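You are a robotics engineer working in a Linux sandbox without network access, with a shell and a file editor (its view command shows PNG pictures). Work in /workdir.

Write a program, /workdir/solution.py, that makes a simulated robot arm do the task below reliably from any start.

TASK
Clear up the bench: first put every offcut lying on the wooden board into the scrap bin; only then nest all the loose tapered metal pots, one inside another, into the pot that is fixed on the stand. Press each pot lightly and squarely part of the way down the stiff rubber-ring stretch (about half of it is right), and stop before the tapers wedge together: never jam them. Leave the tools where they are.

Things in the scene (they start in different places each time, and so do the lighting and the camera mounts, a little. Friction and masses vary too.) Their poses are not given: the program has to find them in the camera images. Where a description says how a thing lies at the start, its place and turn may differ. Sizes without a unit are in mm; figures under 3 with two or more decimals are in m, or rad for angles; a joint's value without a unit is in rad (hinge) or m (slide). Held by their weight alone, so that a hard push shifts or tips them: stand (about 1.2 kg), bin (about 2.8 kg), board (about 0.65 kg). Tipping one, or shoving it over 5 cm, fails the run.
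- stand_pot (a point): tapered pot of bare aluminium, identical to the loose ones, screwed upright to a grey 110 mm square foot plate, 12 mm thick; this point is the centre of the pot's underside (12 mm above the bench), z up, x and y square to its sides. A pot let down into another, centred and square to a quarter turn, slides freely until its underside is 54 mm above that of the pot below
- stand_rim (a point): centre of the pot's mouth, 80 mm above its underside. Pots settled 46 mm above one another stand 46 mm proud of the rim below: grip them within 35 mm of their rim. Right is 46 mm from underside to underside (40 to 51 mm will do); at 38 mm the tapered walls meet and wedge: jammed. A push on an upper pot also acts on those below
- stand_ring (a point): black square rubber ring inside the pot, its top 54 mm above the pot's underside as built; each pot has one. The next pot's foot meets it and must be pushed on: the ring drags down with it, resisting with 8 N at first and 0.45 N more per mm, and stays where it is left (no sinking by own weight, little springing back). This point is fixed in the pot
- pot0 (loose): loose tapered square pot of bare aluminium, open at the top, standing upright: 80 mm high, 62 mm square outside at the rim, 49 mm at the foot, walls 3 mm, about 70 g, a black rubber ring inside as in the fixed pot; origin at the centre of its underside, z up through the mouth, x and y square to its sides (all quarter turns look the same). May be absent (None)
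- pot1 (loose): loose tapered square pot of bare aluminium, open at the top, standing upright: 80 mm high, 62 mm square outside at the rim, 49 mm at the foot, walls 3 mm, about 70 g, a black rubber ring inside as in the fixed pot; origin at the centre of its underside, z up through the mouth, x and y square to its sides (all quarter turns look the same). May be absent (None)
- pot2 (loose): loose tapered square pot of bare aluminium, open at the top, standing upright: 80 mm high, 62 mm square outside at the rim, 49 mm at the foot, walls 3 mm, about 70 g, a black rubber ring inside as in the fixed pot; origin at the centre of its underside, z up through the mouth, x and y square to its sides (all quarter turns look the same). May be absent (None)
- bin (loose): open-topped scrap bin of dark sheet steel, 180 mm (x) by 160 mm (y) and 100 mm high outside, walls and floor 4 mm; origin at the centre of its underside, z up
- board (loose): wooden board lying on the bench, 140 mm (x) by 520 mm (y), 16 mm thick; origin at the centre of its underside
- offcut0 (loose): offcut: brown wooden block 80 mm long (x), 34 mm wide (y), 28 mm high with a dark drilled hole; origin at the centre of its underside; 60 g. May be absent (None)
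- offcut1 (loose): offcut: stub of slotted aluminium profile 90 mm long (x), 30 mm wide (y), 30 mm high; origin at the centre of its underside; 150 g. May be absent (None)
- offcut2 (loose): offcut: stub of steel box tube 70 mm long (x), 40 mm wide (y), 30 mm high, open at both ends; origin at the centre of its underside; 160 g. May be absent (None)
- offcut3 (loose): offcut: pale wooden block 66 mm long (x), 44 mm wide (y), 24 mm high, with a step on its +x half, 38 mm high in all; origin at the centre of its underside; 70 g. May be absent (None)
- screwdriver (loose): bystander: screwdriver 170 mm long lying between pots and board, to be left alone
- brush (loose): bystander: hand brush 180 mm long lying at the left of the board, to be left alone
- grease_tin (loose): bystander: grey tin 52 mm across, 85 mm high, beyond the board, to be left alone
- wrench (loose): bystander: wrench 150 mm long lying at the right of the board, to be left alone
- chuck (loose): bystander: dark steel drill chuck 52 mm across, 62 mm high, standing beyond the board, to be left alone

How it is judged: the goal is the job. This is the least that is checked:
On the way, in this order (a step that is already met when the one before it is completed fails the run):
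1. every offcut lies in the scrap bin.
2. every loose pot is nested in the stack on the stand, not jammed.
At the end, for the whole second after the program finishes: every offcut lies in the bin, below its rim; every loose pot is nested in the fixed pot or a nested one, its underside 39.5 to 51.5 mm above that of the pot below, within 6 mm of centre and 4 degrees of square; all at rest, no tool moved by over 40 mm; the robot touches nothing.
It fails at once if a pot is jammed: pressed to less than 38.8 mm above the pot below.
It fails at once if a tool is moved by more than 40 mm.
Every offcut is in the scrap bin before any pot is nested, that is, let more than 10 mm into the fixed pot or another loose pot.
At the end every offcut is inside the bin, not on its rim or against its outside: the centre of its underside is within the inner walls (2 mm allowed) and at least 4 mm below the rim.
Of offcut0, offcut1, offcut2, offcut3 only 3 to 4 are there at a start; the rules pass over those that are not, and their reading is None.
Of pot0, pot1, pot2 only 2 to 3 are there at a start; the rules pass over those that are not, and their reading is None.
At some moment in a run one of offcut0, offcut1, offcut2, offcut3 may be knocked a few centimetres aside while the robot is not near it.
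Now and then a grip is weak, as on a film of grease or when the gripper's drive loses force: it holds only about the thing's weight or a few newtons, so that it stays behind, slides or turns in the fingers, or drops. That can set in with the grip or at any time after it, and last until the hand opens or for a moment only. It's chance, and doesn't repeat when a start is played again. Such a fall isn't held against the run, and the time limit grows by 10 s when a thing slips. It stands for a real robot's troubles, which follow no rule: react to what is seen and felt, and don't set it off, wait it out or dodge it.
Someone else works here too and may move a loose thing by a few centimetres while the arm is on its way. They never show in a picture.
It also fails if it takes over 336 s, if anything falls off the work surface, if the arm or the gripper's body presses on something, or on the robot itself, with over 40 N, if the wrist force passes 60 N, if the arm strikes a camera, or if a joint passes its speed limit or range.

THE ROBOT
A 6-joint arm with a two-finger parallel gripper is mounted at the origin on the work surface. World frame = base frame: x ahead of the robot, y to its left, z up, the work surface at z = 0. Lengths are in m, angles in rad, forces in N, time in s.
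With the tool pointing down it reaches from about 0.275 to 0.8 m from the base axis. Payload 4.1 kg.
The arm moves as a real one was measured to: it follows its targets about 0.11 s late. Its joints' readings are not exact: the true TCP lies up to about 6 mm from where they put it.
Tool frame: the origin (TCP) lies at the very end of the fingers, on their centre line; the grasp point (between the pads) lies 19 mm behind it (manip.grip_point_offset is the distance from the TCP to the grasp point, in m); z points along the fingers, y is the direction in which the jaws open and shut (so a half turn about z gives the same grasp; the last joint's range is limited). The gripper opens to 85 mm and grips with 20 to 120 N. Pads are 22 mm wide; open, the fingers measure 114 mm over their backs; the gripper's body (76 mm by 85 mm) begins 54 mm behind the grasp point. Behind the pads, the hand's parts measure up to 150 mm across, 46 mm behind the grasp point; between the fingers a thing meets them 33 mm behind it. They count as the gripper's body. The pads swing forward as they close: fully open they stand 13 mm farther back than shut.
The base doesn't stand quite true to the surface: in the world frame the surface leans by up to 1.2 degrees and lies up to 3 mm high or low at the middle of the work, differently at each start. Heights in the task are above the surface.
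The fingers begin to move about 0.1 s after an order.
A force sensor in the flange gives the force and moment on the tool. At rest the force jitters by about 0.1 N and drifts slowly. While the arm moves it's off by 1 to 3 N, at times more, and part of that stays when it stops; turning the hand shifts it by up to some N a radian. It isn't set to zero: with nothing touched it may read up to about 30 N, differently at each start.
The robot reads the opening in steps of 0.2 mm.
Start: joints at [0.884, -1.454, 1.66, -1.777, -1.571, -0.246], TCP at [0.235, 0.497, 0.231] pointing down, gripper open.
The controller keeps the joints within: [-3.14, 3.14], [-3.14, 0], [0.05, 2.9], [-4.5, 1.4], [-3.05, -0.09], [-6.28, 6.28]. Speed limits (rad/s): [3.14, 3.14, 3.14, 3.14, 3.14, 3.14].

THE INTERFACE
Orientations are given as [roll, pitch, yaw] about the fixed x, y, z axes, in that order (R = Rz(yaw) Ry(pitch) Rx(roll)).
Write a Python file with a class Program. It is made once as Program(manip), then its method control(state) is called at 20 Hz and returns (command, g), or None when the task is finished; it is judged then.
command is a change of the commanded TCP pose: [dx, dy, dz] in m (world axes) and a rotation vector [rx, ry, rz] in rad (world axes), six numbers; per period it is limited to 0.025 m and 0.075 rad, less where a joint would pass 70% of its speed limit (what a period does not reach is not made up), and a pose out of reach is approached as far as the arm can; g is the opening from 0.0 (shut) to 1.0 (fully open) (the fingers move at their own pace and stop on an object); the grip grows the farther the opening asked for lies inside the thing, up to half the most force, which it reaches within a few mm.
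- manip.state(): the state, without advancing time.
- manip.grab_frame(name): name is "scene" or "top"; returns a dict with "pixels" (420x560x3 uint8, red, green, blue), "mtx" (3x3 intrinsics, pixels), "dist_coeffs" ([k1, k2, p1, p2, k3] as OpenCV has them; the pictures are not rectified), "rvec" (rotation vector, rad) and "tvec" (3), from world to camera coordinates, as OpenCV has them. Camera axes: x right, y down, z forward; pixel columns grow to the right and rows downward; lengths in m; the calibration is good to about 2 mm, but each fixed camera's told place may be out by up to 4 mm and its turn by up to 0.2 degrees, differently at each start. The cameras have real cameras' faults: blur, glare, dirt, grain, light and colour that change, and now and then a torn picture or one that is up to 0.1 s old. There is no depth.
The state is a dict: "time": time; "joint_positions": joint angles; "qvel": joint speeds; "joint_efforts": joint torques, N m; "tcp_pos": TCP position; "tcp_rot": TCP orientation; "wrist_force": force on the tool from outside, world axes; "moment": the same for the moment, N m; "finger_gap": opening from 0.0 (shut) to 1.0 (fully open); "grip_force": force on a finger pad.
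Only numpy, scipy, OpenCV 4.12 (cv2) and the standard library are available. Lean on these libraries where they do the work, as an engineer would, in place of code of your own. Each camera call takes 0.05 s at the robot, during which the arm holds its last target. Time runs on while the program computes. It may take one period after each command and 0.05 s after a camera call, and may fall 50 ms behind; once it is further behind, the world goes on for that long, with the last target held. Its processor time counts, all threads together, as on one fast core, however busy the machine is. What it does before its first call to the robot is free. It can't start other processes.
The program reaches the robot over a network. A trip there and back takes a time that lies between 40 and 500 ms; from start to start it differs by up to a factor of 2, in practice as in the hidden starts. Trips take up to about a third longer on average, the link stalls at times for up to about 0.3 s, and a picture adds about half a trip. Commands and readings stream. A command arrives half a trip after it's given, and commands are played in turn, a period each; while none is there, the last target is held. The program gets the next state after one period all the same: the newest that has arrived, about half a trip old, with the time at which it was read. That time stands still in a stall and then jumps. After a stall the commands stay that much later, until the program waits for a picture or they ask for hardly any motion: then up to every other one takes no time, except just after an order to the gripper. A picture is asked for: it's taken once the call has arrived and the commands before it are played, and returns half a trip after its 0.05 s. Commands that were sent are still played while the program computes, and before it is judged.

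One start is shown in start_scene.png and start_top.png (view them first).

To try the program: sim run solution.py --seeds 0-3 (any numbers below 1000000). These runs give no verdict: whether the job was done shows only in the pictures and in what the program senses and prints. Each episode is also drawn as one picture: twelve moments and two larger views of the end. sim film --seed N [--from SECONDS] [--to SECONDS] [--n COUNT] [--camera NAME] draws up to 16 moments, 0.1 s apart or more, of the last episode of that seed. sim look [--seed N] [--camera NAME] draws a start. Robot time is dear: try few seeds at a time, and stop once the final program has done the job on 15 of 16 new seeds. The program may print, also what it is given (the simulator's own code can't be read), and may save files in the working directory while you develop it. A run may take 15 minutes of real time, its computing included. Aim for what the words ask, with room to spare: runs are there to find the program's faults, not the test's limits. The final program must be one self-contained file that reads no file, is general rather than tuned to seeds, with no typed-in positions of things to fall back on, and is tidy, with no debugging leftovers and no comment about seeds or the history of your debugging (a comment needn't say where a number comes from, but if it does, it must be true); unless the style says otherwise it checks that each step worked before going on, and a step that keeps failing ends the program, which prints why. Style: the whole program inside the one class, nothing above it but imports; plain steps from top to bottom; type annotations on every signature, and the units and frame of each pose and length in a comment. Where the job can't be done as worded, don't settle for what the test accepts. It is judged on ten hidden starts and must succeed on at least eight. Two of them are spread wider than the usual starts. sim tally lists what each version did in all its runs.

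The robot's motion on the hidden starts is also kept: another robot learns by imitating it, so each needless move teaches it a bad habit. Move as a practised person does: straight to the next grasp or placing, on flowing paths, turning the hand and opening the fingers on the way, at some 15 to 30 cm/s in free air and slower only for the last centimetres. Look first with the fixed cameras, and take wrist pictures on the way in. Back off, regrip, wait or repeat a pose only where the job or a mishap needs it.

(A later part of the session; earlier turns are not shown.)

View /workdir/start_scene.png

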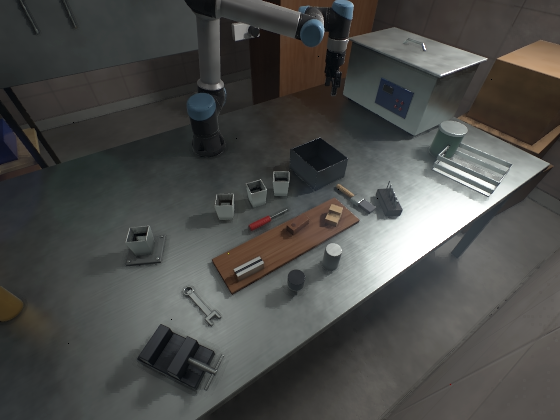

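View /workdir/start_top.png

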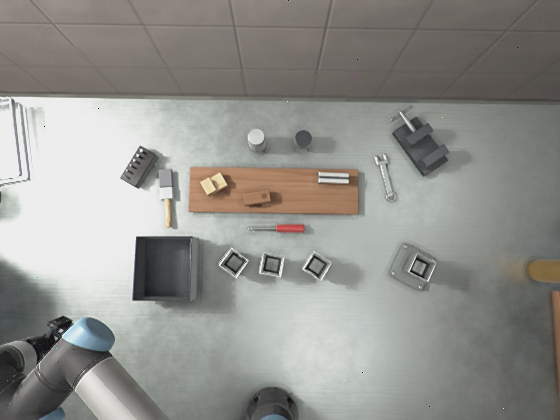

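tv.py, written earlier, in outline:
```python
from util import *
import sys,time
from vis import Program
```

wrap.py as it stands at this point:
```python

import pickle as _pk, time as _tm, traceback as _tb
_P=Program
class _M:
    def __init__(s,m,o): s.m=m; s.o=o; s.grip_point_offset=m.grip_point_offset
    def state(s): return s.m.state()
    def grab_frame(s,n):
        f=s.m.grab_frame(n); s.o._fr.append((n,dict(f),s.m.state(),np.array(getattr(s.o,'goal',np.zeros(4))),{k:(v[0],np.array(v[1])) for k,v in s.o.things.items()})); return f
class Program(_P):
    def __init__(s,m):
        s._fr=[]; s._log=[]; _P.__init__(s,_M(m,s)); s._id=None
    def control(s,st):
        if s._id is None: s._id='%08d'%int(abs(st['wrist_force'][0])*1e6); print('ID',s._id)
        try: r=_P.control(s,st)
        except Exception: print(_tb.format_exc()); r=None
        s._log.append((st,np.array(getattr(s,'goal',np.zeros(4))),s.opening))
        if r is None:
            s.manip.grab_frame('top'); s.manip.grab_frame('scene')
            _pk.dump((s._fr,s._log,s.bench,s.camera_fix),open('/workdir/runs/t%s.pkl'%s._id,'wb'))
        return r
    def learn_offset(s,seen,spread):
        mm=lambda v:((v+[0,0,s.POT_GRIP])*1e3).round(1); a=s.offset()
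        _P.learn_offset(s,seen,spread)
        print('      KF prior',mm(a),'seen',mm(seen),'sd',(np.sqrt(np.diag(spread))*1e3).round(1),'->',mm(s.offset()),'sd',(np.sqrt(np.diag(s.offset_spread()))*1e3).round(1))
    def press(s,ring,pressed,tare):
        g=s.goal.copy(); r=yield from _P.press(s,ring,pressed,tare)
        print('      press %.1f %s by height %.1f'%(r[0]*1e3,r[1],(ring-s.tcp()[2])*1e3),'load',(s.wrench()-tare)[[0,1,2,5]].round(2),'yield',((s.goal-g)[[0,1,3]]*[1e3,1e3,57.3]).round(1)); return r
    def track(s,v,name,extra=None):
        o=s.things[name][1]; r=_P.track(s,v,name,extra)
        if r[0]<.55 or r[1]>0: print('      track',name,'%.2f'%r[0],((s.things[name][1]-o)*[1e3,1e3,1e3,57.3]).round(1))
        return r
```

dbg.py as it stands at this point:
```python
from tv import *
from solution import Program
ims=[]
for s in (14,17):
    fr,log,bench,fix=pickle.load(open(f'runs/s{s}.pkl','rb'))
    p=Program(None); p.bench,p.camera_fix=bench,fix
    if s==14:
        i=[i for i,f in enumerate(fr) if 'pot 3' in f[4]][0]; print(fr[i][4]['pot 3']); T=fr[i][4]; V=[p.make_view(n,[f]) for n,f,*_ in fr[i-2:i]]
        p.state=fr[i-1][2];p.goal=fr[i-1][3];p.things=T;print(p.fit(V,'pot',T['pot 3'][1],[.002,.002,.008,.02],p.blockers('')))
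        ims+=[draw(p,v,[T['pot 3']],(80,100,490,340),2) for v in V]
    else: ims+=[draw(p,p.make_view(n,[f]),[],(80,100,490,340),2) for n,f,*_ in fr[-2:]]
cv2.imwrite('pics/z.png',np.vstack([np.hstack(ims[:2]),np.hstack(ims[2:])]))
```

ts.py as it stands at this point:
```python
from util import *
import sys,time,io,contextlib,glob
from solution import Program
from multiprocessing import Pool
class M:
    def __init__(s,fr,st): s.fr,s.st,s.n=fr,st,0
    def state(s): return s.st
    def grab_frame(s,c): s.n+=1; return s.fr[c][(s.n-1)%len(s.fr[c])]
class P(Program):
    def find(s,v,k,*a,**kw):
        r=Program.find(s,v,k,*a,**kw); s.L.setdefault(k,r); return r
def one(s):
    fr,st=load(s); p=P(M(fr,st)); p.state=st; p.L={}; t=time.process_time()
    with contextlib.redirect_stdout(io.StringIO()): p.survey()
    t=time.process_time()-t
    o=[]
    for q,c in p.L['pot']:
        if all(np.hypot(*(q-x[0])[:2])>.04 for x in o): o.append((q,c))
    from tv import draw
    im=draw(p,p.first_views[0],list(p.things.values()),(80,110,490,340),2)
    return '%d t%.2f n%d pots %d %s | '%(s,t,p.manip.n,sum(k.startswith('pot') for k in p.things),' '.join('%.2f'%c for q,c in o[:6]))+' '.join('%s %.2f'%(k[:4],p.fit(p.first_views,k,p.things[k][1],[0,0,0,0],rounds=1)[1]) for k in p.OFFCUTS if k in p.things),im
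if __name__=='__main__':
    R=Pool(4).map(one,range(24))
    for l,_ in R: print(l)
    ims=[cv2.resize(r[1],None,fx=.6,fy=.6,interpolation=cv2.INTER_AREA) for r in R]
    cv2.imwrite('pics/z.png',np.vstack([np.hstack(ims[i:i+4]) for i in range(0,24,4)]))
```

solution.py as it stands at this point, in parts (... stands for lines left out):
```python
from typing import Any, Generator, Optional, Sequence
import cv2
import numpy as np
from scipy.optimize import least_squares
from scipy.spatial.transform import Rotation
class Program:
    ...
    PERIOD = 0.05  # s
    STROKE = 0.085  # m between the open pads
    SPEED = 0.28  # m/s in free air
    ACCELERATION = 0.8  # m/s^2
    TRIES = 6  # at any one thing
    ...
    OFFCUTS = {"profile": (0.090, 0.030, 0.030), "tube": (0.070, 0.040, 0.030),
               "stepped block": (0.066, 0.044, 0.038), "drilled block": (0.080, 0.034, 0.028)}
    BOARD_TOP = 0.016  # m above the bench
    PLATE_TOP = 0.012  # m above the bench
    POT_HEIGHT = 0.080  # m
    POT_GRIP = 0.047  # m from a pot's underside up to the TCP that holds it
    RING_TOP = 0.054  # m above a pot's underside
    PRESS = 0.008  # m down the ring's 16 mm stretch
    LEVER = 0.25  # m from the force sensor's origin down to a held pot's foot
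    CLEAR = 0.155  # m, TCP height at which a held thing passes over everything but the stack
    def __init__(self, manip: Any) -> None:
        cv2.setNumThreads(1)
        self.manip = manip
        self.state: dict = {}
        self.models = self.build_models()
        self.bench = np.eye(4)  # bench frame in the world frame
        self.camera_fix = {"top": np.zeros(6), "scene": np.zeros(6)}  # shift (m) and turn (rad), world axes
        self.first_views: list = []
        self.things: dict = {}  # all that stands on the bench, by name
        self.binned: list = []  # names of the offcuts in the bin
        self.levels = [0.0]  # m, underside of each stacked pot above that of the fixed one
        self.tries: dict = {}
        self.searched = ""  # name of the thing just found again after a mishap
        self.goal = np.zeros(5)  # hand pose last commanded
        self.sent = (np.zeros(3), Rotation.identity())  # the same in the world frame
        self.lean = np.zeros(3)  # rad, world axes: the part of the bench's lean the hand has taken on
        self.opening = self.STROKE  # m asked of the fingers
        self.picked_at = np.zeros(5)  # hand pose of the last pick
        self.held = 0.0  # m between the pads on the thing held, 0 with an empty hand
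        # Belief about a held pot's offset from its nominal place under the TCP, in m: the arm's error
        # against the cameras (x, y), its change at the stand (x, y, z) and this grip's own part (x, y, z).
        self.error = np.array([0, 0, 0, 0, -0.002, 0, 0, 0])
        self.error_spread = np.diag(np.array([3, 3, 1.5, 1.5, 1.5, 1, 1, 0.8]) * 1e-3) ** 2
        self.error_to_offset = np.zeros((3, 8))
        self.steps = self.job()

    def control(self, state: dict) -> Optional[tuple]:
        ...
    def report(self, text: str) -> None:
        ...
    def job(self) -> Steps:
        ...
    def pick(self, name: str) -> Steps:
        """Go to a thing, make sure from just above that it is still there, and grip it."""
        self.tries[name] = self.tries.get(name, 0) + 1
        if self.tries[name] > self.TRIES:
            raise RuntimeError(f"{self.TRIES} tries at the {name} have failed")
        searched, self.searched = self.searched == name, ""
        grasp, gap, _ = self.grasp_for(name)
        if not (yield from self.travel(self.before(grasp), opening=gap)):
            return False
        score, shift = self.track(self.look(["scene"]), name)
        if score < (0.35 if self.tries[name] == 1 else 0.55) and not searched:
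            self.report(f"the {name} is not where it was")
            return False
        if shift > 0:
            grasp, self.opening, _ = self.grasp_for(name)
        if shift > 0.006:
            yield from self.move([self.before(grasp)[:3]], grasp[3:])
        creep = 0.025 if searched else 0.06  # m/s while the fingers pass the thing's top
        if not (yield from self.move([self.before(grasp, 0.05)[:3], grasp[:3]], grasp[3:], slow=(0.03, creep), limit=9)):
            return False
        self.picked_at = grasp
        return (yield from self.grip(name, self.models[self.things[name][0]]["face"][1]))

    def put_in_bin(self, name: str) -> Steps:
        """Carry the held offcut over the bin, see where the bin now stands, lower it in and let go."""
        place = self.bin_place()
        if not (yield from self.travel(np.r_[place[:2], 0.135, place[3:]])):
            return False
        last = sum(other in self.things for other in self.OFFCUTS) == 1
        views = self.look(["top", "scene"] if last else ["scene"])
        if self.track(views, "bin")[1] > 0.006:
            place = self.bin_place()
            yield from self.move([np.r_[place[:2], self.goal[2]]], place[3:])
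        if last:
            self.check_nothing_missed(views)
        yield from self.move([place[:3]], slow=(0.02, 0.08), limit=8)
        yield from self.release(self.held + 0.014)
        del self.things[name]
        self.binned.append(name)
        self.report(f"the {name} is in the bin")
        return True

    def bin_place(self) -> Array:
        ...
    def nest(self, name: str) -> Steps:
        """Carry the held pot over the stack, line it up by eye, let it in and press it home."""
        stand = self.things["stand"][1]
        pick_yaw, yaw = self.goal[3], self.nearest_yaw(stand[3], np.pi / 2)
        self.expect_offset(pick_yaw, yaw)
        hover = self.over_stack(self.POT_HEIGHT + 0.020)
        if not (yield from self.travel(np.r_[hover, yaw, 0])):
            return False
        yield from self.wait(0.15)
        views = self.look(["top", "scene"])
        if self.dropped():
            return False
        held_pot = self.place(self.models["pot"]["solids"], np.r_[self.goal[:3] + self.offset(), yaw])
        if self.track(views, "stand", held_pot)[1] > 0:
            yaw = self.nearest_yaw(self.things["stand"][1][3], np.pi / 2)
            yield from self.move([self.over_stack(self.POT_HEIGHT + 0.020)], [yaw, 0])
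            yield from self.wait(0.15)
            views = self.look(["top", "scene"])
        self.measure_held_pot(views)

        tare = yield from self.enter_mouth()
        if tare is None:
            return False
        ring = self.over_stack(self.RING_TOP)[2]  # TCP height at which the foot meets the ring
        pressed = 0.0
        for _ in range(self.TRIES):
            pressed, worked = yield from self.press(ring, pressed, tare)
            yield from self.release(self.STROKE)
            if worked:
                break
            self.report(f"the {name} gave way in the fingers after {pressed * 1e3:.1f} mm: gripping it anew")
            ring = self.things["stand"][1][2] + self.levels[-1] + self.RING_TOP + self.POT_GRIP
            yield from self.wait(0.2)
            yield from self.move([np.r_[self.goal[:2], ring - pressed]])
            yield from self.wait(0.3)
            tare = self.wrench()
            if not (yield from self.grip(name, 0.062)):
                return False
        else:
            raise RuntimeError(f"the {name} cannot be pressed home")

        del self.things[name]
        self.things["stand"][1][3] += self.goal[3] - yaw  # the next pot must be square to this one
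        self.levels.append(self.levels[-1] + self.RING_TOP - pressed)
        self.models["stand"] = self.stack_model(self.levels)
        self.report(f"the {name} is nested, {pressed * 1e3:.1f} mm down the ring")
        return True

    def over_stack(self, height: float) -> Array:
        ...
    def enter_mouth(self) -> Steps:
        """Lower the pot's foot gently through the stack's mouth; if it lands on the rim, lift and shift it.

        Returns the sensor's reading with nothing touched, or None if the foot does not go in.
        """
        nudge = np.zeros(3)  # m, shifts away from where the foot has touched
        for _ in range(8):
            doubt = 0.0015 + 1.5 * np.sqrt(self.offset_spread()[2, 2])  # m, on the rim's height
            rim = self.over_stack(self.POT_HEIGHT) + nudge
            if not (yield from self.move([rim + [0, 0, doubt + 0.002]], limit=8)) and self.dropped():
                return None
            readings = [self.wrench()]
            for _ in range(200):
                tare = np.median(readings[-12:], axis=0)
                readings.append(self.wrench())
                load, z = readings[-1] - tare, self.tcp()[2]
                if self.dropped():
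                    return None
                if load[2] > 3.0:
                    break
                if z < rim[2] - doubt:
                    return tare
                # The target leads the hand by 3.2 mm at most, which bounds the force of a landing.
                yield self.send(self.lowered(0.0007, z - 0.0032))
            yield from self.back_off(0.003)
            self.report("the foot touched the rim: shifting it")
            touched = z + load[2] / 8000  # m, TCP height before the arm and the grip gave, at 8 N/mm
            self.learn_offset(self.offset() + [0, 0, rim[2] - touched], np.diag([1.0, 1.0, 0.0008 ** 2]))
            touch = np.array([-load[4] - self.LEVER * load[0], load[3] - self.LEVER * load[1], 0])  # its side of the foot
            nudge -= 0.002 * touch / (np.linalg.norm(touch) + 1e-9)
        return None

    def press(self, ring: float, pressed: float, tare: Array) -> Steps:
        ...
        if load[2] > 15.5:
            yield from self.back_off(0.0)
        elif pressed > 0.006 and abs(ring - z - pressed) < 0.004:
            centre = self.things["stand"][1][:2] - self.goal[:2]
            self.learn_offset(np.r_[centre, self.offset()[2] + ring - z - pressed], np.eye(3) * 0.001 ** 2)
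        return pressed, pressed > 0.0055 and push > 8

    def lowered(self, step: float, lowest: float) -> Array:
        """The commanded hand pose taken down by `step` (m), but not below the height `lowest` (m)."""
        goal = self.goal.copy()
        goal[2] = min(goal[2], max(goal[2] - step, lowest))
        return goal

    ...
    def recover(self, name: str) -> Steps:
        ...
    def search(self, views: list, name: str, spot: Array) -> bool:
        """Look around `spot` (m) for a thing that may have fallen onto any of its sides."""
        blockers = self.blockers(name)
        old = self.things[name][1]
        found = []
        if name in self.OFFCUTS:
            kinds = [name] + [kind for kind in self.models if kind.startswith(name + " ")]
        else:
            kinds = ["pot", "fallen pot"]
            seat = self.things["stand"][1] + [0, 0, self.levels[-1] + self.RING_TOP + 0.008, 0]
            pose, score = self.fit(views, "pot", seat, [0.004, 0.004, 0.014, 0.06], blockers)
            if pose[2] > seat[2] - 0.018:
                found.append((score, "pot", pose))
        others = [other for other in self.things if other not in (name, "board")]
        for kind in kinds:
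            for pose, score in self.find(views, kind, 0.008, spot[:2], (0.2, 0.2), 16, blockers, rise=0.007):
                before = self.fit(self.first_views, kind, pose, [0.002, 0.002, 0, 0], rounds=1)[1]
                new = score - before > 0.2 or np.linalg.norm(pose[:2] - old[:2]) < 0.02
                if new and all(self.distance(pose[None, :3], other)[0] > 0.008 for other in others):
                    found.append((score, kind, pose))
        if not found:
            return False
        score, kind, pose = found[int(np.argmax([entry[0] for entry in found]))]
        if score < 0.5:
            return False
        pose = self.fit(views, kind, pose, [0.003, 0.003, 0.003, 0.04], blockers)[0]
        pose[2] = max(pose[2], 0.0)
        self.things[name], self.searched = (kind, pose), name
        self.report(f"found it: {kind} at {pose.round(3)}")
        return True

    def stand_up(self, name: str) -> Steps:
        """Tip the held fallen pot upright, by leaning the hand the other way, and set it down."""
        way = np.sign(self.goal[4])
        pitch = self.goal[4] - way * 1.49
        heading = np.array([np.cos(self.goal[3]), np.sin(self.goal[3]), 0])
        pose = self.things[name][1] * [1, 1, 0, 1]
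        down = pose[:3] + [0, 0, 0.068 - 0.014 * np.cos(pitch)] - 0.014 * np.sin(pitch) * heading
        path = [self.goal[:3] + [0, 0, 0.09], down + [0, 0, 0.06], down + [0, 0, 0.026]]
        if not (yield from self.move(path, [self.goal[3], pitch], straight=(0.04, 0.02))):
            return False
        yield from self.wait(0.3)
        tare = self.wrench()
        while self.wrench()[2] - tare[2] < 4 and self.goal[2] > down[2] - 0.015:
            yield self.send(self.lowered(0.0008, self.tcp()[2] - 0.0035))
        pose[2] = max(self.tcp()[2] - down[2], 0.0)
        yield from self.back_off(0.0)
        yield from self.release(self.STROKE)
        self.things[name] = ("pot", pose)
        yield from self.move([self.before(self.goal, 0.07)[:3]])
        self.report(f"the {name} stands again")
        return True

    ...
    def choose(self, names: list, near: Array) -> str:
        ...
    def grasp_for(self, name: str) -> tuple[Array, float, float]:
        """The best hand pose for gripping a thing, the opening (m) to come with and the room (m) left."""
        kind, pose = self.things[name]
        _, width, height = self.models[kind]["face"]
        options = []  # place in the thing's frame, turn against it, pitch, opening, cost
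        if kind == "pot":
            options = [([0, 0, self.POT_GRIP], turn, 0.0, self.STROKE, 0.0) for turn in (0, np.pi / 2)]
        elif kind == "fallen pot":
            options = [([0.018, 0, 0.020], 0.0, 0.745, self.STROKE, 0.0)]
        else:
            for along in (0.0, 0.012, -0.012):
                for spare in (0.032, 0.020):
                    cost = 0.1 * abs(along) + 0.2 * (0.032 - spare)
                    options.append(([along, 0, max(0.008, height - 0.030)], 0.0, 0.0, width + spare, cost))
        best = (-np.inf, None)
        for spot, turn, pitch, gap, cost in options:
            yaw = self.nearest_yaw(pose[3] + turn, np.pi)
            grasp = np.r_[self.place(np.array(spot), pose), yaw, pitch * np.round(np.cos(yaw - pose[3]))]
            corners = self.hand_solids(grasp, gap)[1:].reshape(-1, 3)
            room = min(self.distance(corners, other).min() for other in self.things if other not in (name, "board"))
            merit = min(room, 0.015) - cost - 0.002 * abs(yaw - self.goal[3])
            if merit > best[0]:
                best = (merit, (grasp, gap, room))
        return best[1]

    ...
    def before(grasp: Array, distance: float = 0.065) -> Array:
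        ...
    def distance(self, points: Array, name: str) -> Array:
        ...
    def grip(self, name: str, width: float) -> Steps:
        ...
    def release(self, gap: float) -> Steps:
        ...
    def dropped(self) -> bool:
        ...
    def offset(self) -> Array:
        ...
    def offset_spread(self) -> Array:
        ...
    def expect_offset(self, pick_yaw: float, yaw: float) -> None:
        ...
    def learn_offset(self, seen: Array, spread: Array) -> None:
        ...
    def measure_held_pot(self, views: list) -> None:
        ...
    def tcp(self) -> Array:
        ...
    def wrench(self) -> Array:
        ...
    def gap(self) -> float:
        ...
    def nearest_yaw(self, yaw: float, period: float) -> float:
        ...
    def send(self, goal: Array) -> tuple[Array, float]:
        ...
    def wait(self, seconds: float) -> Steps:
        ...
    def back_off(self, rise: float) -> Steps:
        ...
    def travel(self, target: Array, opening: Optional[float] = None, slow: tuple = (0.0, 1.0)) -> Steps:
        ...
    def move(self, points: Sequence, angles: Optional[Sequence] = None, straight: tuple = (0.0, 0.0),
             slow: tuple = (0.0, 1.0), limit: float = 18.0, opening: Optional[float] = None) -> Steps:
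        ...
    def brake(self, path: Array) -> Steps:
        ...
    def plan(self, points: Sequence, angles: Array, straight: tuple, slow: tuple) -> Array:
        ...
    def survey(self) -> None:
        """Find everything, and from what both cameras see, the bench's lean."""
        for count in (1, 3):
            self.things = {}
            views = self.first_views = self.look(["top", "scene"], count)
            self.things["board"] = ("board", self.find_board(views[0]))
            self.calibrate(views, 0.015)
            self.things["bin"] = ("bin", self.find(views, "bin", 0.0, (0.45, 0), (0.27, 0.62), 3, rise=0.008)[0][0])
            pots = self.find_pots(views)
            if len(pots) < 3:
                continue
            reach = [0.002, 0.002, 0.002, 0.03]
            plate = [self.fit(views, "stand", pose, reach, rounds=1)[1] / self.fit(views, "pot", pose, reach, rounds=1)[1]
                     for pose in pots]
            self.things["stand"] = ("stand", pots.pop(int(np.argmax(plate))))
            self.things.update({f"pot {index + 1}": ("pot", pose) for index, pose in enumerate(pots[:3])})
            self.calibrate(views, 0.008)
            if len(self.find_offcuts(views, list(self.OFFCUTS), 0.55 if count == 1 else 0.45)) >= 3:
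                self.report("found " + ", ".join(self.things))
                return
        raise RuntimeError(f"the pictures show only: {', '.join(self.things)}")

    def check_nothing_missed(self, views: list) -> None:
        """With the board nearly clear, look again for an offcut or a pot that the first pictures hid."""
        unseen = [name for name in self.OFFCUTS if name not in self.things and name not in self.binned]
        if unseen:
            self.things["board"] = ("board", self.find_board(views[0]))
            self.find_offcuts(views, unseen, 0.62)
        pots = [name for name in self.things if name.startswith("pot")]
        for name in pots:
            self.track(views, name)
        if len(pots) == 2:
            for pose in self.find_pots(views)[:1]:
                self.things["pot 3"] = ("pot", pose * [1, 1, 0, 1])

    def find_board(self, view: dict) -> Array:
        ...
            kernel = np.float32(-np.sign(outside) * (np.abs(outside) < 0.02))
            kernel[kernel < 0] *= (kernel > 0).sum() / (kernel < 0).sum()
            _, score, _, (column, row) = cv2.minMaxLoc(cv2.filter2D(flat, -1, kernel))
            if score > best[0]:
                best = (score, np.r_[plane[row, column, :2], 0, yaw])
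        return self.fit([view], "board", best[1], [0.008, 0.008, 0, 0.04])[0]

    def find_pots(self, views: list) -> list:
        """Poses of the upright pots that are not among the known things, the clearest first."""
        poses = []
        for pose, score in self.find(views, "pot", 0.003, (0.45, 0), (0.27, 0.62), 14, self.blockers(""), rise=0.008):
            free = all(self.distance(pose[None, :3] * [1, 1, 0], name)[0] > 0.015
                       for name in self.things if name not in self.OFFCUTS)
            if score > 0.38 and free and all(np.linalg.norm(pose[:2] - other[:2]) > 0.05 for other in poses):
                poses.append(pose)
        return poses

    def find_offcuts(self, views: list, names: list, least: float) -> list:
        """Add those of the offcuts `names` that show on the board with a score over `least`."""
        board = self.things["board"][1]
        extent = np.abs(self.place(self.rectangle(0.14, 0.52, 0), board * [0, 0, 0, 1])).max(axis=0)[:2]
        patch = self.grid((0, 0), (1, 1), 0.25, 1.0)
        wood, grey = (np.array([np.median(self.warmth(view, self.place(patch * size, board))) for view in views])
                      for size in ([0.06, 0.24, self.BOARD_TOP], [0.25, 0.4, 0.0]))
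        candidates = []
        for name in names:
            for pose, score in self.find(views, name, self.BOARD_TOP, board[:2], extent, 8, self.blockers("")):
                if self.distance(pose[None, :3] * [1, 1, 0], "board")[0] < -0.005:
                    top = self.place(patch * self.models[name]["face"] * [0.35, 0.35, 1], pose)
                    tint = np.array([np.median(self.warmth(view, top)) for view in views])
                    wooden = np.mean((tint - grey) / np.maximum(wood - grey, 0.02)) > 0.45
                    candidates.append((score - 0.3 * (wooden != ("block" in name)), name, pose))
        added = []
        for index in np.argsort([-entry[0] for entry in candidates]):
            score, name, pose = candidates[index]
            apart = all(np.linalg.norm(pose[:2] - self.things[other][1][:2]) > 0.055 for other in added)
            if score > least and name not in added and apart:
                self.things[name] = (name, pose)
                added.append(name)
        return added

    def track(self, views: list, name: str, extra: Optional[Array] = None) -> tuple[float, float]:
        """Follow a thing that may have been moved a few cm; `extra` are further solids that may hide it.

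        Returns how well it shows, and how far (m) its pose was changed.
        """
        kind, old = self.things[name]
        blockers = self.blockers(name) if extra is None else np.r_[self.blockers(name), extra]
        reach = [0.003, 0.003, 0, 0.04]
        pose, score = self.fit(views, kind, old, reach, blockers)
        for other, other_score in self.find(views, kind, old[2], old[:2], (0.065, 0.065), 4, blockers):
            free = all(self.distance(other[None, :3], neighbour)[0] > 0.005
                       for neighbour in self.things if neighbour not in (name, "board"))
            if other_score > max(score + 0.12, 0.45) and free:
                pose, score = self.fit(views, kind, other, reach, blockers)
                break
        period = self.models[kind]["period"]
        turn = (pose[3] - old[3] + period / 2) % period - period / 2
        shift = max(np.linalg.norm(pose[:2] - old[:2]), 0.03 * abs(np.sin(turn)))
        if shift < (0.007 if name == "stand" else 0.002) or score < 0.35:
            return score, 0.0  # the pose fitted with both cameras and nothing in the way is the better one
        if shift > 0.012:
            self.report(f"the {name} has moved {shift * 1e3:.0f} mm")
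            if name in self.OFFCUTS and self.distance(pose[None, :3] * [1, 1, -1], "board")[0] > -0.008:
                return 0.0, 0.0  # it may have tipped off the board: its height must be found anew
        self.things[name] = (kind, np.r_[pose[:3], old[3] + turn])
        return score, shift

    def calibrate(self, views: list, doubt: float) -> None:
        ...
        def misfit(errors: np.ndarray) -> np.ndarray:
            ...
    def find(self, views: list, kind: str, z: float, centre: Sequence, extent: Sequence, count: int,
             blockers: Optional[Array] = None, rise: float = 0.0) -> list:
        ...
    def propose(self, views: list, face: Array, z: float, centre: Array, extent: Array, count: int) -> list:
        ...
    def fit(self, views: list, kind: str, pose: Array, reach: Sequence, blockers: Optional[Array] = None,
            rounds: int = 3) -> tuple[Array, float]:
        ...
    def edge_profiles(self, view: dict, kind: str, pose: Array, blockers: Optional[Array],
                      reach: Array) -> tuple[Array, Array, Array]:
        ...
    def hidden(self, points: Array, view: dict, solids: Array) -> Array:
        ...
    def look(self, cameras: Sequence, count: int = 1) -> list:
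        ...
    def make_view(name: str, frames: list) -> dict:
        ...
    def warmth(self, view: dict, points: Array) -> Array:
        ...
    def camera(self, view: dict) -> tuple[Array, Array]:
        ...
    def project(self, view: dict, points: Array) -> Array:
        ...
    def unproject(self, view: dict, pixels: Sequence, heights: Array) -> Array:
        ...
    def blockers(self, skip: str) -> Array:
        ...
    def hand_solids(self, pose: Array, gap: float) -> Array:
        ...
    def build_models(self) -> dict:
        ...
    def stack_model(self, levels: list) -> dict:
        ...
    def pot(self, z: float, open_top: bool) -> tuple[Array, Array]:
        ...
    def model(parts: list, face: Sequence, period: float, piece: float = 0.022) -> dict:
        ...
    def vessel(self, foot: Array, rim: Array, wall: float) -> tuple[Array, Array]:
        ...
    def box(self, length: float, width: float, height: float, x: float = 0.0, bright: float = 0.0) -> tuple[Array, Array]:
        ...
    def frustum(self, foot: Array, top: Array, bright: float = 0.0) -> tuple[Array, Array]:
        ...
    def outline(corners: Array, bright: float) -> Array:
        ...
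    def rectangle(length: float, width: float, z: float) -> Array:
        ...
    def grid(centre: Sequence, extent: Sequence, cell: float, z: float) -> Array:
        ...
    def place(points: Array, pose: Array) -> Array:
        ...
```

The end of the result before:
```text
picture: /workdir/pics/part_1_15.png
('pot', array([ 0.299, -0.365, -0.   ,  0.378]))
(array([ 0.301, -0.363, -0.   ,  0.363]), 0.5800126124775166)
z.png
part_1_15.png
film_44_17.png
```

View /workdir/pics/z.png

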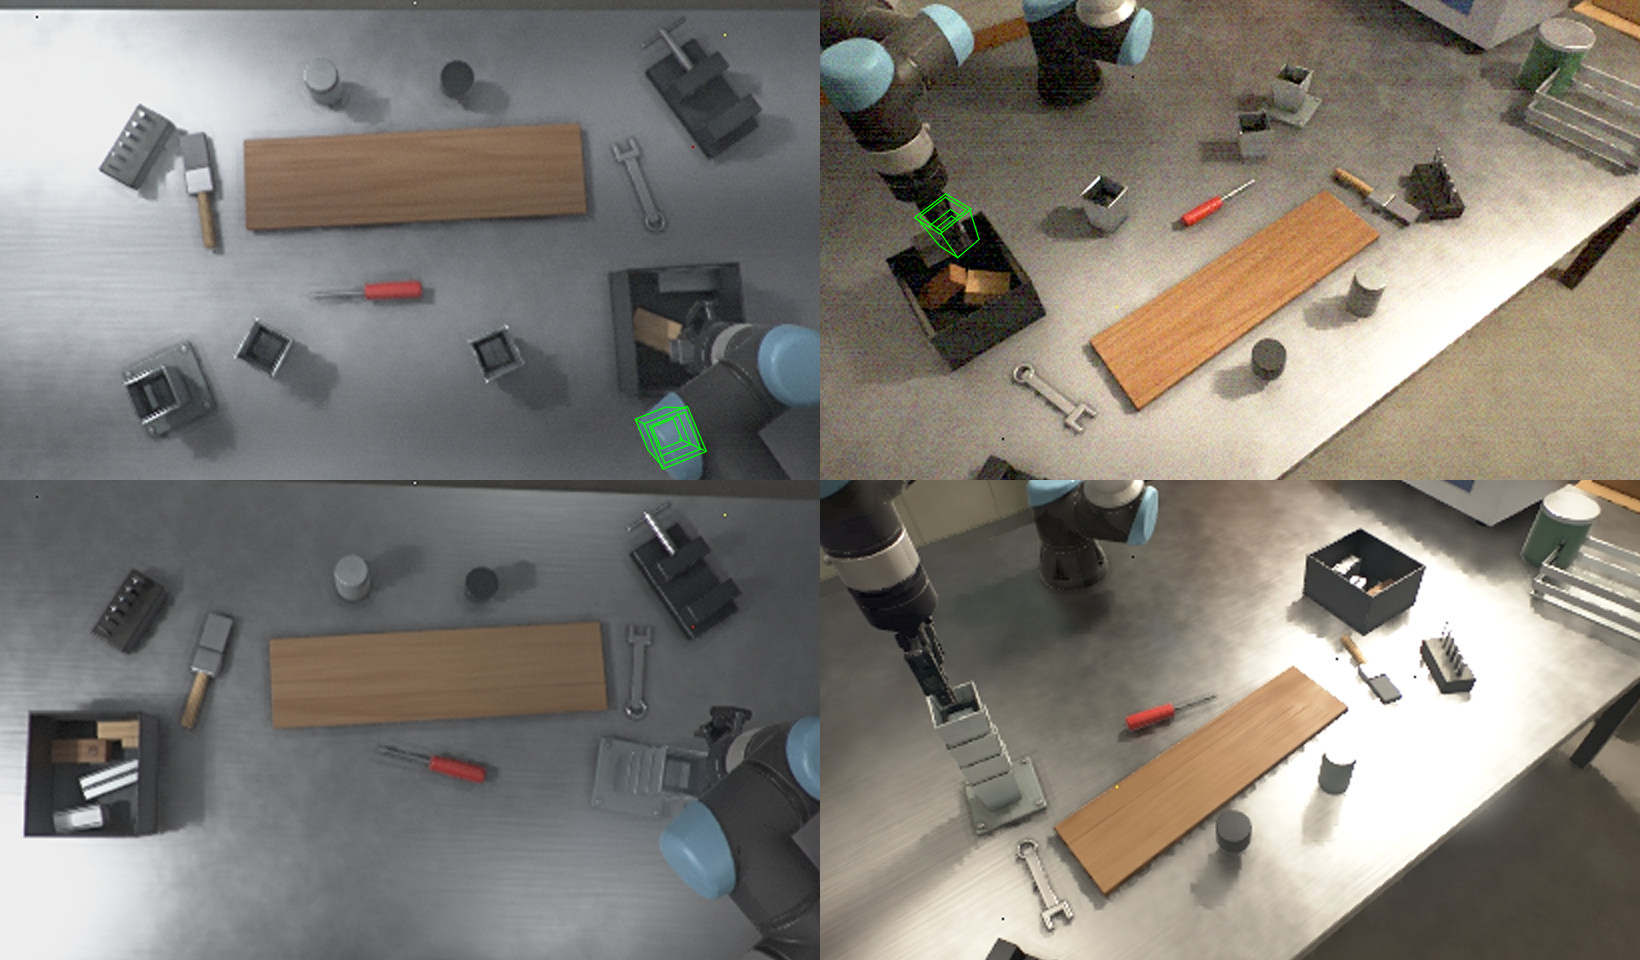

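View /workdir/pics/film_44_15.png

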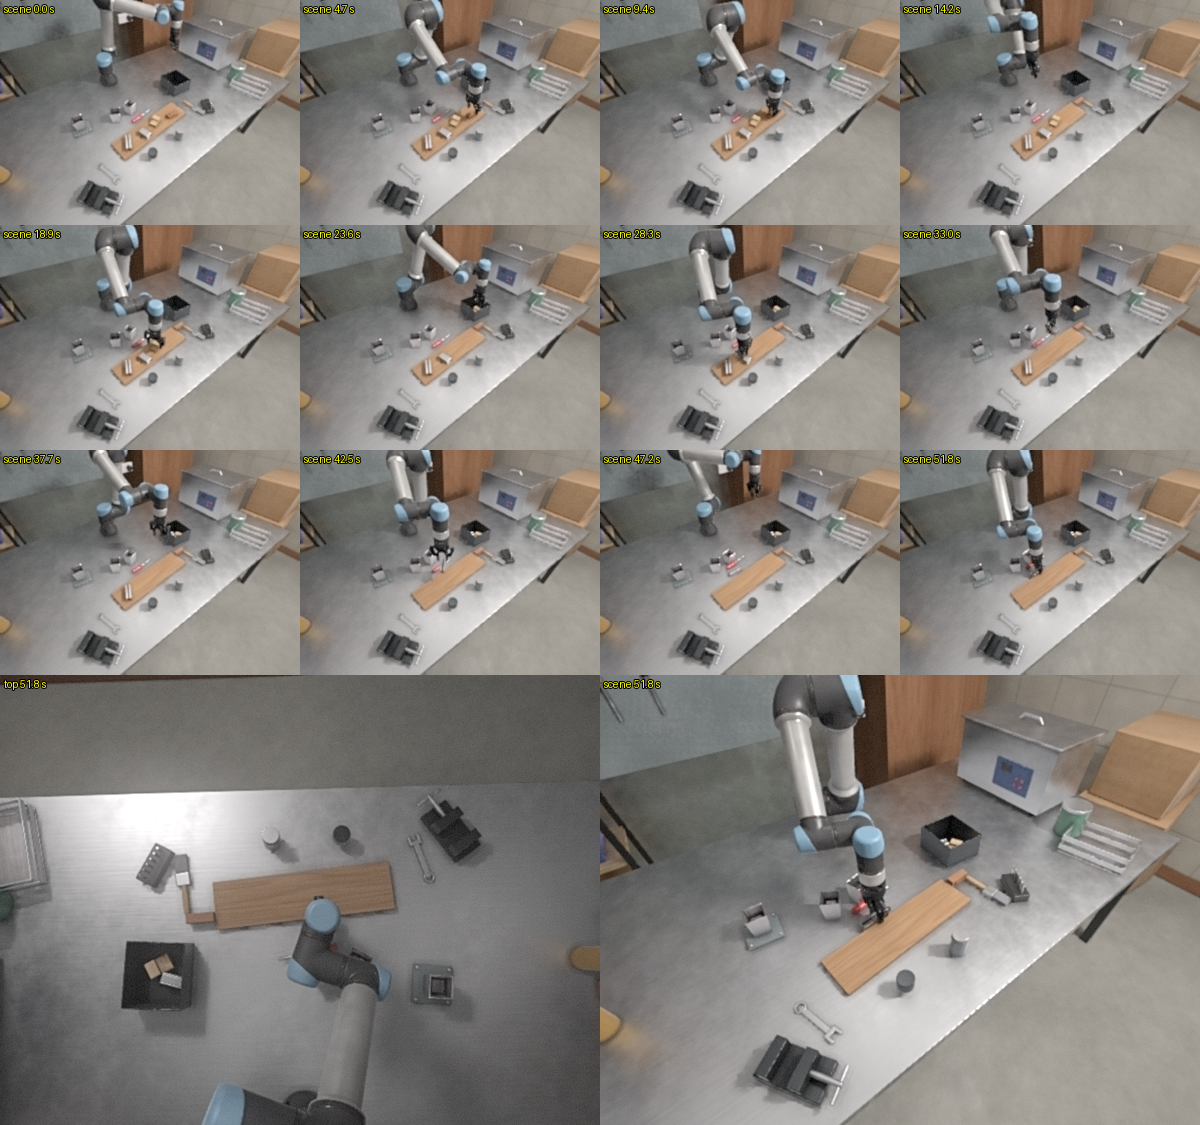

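```bash
cd /workdir; python3 - <<'E'
s=open('solution.py').read()
def rep(a,b):
    global s
    assert s.count(a)==1,(s.count(a),a); s=s.replace(a,b)
a=s.index('        searched, self.searched = '); b=s.index("    def put_in_bin")
s=s[:a]+'''        grasp, gap, _ = self.grasp_for(name)
        if not (yield from self.travel(self.before(grasp), opening=gap)):
            return False
        if name in self.refound:
            self.refound.remove(name)
            arrived = yield from self.feel_for(name, grasp)
        else:
            score, shift = self.track(self.look(["scene"]), name)
            if score < (0.3 if self.tries[name] == 1 else 0.45):
                self.report(f"the {name} is not where it was")
                return False
            if shift > 0:
                grasp, self.opening, _ = self.grasp_for(name)
            if shift > 0.006:
                yield from self.move([self.before(grasp)[:3]], grasp[3:])
            arrived = yield from self.move([self.before(grasp, 0.05)[:3], grasp[:3]], grasp[3:], slow=(0.03, 0.06), limit=9)
        self.picked_at = self.goal.copy()
        return arrived and (yield from self.grip(name, self.models[self.things[name][0]]["face"][1]))

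'''+s[b:]
rep('''        self.searched = ""  # name of the thing just found again after a mishap
''','''        self.refound: set = set()  # names of things found again after a mishap
        self.blocked: list = []  # [x, y, opening] in m of grasps at which a finger landed on something
''')
rep('''        self.things[name], self.searched = (kind, pose), name
''','''        self.things[name] = (kind, pose)
        self.refound.add(name)
''')
rep('''        yield from self.release(self.held + 0.014)''','''        if self.dropped():
            return False
        yield from self.release(self.held + 0.014)''')
a=s.index('            readings = [self.wrench()]'); b=s.index('            yield from self.back_off(0.003)')
s=s[:a]+'''            load, tare = yield from self.feel_down(rim[2] - doubt)
            if self.dropped():
                return None
            if load is None:
                return tare
            touched = self.tcp()[2] + load[2] / 8000  # m, TCP height before the arm and the grip gave, at 8 N/mm
'''+s[b:]
rep('''            touched = z + load[2] / 8000  # m, TCP height before the arm and the grip gave, at 8 N/mm
''','')
rep('''    def lowered(self''','''    def feel_down(self, lowest: float) -> Steps:
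        """Sink until something is felt or the TCP passes the height `lowest` (m).

        Returns the wrench felt, or None, and the sensor's reading with nothing touched.
        """
        readings = [self.wrench()]
        while True:
            tare = np.median(readings[-12:], axis=0)
            readings.append(self.wrench())
            if readings[-1][2] - tare[2] > 3 or len(readings) > 200:
                return readings[-1] - tare, tare
            if self.tcp()[2] < lowest or self.dropped():
                return None, tare
            # The target leads the hand by 3.2 mm at most, which bounds the force of a landing however late it is felt.
            yield self.send(self.lowered(0.0007, self.tcp()[2] - 0.0032))

    def lowered(self''')
a=s.index('        way = np.sign(self.goal[4])'); b=s.index('        yield from self.move([self.before(self.goal, 0.07)')
s=s[:a]+'''        pose = self.things[name][1]
        pitch = self.goal[4] - np.sign(self.goal[4]) * 1.49
        down = self.before(np.r_[pose[:3] + [0, 0, 0.068], self.goal[3], pitch], -0.014)[:3]
        path = [self.goal[:3] + [0, 0, 0.09], down + [0, 0, 0.06], down + [0, 0, 0.022]]
        if not (yield from self.move(path, [self.goal[3], pitch], straight=(0.04, 0.02))):
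            return False
        yield from self.feel_down(down[2] - 0.012)
        yield from self.back_off(0.0)
        yield from self.release(self.STROKE)
        self.things[name] = ("pot", pose)
'''+s[b:]
rep('''    def stand_up(self''','''    def feel_for(self, name: str, grasp: Array) -> Steps:
        """Reach the hand pose `grasp` by feel, since a thing that has fallen may lie against anything."""
        kind, pose = self.things[name]
        _, width, height = self.models[kind]["face"]
        yield from self.move([grasp[:3] + [0, 0, 0.036]], slow=(0.015, 0.04), limit=9)
        load, _ = yield from self.feel_down(grasp[2] + 0.003)
        if load is not None:
            swing = 0.013 * (self.opening ** 2 - width ** 2) / self.STROKE ** 2  # m the pads come forward as they shut
            yield from self.back_off(swing + 0.001)
            if self.goal[2] > pose[2] + height - 0.006:
                self.report(f"a finger landed beside the {name}")
                self.blocked.append(np.r_[grasp[:2], self.opening])
                return False
        return True

    def stand_up(self''')
rep('''            for along in (0.0, 0.012, -0.012):
                for spare in (0.032, 0.020):''','''            for along in (0.0, 0.012, -0.012, 0.024, -0.024):
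                for spare in (0.032, 0.018):''')
rep('''            merit = min(room, 0.015)''','''            cost += 0.01 * sum(np.linalg.norm(np.r_[grasp[:2], gap] - failed) < 0.013 for failed in self.blocked)
            merit = min(room, 0.015)''')
rep('''        blockers = self.blockers(name)
        old = self.things[name][1]
        found = []''','''        old = self.things[name][1]
        found = []''')
rep("[0.004, 0.004, 0.014, 0.06], blockers)","[0.004, 0.004, 0.014, 0.06], self.blockers(name))")
rep("(0.2, 0.2), 16, blockers, rise=0.007)","(0.2, 0.2), 20, rise=0.007)")
rep("[0.003, 0.003, 0.003, 0.04], blockers)[0]","[0.003, 0.003, 0.003, 0.04])[0]")
rep("        if score < 0.5:\n            return False","        if score < 0.45:\n            return False")
rep('14, self.blockers(""), rise=0.008)','14, rise=0.008)')
rep('extent, 8, self.blockers(""))','extent, 8)')
rep('''    def find_pots(self, views: list) -> list:
        """Poses of the upright pots that are not among the known things, the clearest first."""''','''    def find_pots(self, views: list, least: float) -> list:
        """Poses of the upright pots, not among the known things, that show with a score over `least`; best first."""''')
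rep("if score > 0.38 and free","if score > least and free")
rep("pots = self.find_pots(views)","pots = self.find_pots(views, 0.4)")
rep("self.find_pots(views)[:1]","self.find_pots(views, 0.5)[:1]")
open('solution.py','w').write(s)
w=open('wrap0.py').read()
w=w.replace("        if r is None:\n","        if np.linalg.norm(st['wrist_force']-s._log[0][0]['wrist_force'])>35: _pk.dump((s._fr,s._log,s.bench,s.camera_fix),open('/workdir/runs/t%s.pkl'%s._id,'wb'))\n        if r is None:\n")
open('wrap0.py','w').write(w);open('wrap.py','w').write(w)
E
cat > tsr.py <<'E'
from tv import *
from solution import Program
import re
# replay the searches of logged runs
ims=[]
for s in sys.argv[1:]:
    fr,log,bench,fix=pickle.load(open(f'runs/s{s}.pkl','rb'))
    p=Program(None); p.bench,p.camera_fix=bench,fix; p.first_views=[p.make_view(n,[f]) for n,f,*_ in fr[:2]]
    for i in range(2,len(fr)-4):
        if [f[0] for f in fr[i:i+4]]==['top','top','scene','scene']:
            V=[p.make_view(fr[j][0],[fr[j][1],fr[j+1][1]]) for j in (i,i+2)]
            p.things=dict(fr[i][4]); p.state=fr[i+3][2]; p.goal=fr[i+3][3]; A=fr[i+4][4]
            ch=[k for k in p.things if k in A and k not in('bin','stand') and np.abs(A[k][1]-p.things[k][1]).max()>0]
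            if not ch: continue
            n=ch[0]; t=time.process_time(); sc=[]; F=p.find
            def f(*a,**k): r=F(*a,**k); sc.extend((c,a[1],q) for q,c in r if c-p.fit(p.first_views,a[1],q,[.002,.002,0,0],rounds=1)[1]>.2); return r
            p.find=f; ok=p.search(V,n,A[n][1][:3]); p.find=F
            sc.sort(key=lambda x:-x[0]); q=p.things[n][1]
            print(s,n,ok,'best %.2f'%sc[0][0] if sc else '',' other place:',[(round(c,2),k,x[:2].round(2)) for c,k,x in sc if np.hypot(*(x-q)[:2])>.04][:1])
            for v in V:
                c=np.round(p.project(v,q[:3])).astype(int); ims.append(draw(p,v,[p.things[n]],(c[0]-30,c[1]-30,c[0]+30,c[1]+30),5))
while len(ims)%6: ims.append(ims[0]*0)
cv2.imwrite('pics/z.png',np.vstack([np.hstack(ims[i:i+6]) for i in range(0,len(ims),6)]))
E
export OMP_NUM_THREADS=1 OPENBLAS_NUM_THREADS=1; python3 ts.py | cut -c1-60; python3 tsr.py 10 14 16 17
```

View /workdir/pics/z.png

```text
0 t0.93 n2 pots 2 0.91 0.77 0.73 0.23 0.19 0.19 | prof 1.12 
1 t0.94 n2 pots 3 0.86 0.85 0.83 0.78 0.28 0.27 | prof 1.14 
2 t0.96 n2 pots 3 0.87 0.84 0.84 0.77 0.17 0.16 | prof 1.04 
3 t0.92 n2 pots 2 0.86 0.81 0.71 0.21 0.15 0.14 | prof 1.10 
4 t0.91 n2 pots 2 0.97 0.93 0.65 0.29 0.21 0.20 | prof 1.11 
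5 t0.92 n2 pots 3 0.96 0.87 0.78 0.77 0.17 0.15 | prof 1.07 
6 t0.92 n2 pots 3 0.79 0.75 0.66 0.60 0.19 0.17 | prof 0.96 
7 t0.89 n2 pots 2 0.92 0.92 0.80 0.23 0.20 0.20 | prof 1.17 
8 t0.93 n2 pots 3 0.91 0.87 0.78 0.76 0.31 0.22 | prof 1.23 
9 t0.94 n2 pots 3 0.76 0.76 0.74 0.70 0.22 0.19 | prof 1.12 
10 t0.87 n2 pots 2 0.96 0.88 0.72 0.27 0.22 0.20 | prof 1.21
11 t0.90 n2 pots 3 0.72 0.69 0.64 0.60 0.23 0.21 | tube 1.32
12 t0.93 n2 pots 2 0.89 0.87 0.79 0.20 0.19 0.19 | tube 1.29
13 t0.92 n2 pots 3 0.71 0.71 0.64 0.59 0.19 0.19 | prof 1.00
14 t0.98 n2 pots 2 0.74 0.67 0.67 0.26 0.23 0.23 | prof 1.08
15 t0.93 n2 pots 2 0.79 0.77 0.69 0.24 0.15 0.15 | prof 1.20
16 t0.89 n2 pots 3 0.81 0.80 0.80 0.72 0.20 0.14 | tube 1.14
17 t0.87 n2 pots 3 1.07 0.99 0.90 0.85 0.24 0.22 | prof 1.27
18 t0.92 n2 pots 2 0.88 0.82 0.71 0.20 0.17 0.16 | prof 1.13
19 t0.88 n2 pots 3 0.98 0.97 0.97 0.67 0.20 0.17 | prof 1.15
20 t0.92 n2 pots 2 0.86 0.79 0.60 0.24 0.22 0.17 | prof 1.14
21 t0.95 n2 pots 2 0.77 0.77 0.69 0.19 0.16 0.15 | prof 1.14
22 t0.91 n2 pots 3 0.78 0.73 0.65 0.48 0.21 0.19 | prof 1.13
23 t0.87 n2 pots 3 1.04 0.93 0.86 0.72 0.24 0.22 | prof 1.15
 31.8 s  found it: profile at [ 0.704 -0.14   0.016  2.05 ]
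10 profile True best 1.16  other place: []
 10.3 s  found it: stepped block upside down at [0.535 0.008 0.016 1.904]
14 stepped block True best 0.62  other place: [(0.38, 'stepped block upside down', array([ 0.56, -0.04]))]
 36.0 s  found it: tube on its side at [ 0.541 -0.239  0.     2.307]
14 tube True best 1.09  other place: [(0.61, 'tube', array([ 0.45, -0.36]))]
 69.5 s  found it: pot at [ 0.411 -0.113  0.001  0.437]
14 pot 1 True   other place: []
 79.0 s  found it: pot at [0.386 0.052 0.    0.263]
14 pot 1 True best 0.79  other place: [(0.41, 'fallen pot', array([0.48, 0.03]))]
 11.3 s  found it: drilled block upside down at [0.601 0.04  0.013 1.483]
16 drilled block True best 0.99  other place: []
 37.1 s  found it: tube at [ 0.469 -0.29   0.     2.76 ]
16 tube True best 1.00  other place: [(0.84, 'tube', array([ 0.51, -0.48]))]
 65.3 s  found it: pot at [0.394 0.182 0.001 0.329]
16 pot 1 True best 0.84  other place: [(0.37, 'fallen pot', array([0.46, 0.2 ]))]
 11.7 s  found it: stepped block upside down at [0.482 0.267 0.    1.632]
17 stepped block True best 0.86  other place: [(0.58, 'stepped block upside down', array([0.5 , 0.22]))]
 26.0 s  found it: stepped block upside down at [0.482 0.267 0.    1.63 ]
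17 stepped block True best 0.88  other place: [(0.67, 'stepped block on its side', array([0.5 , 0.45]))]
 70.0 s  found it: fallen pot at [ 0.535 -0.258  0.001  6.166]
17 pot 2 True best 1.07  other place: [(0.52, 'fallen pot', array([ 0.62, -0.28]))]
```

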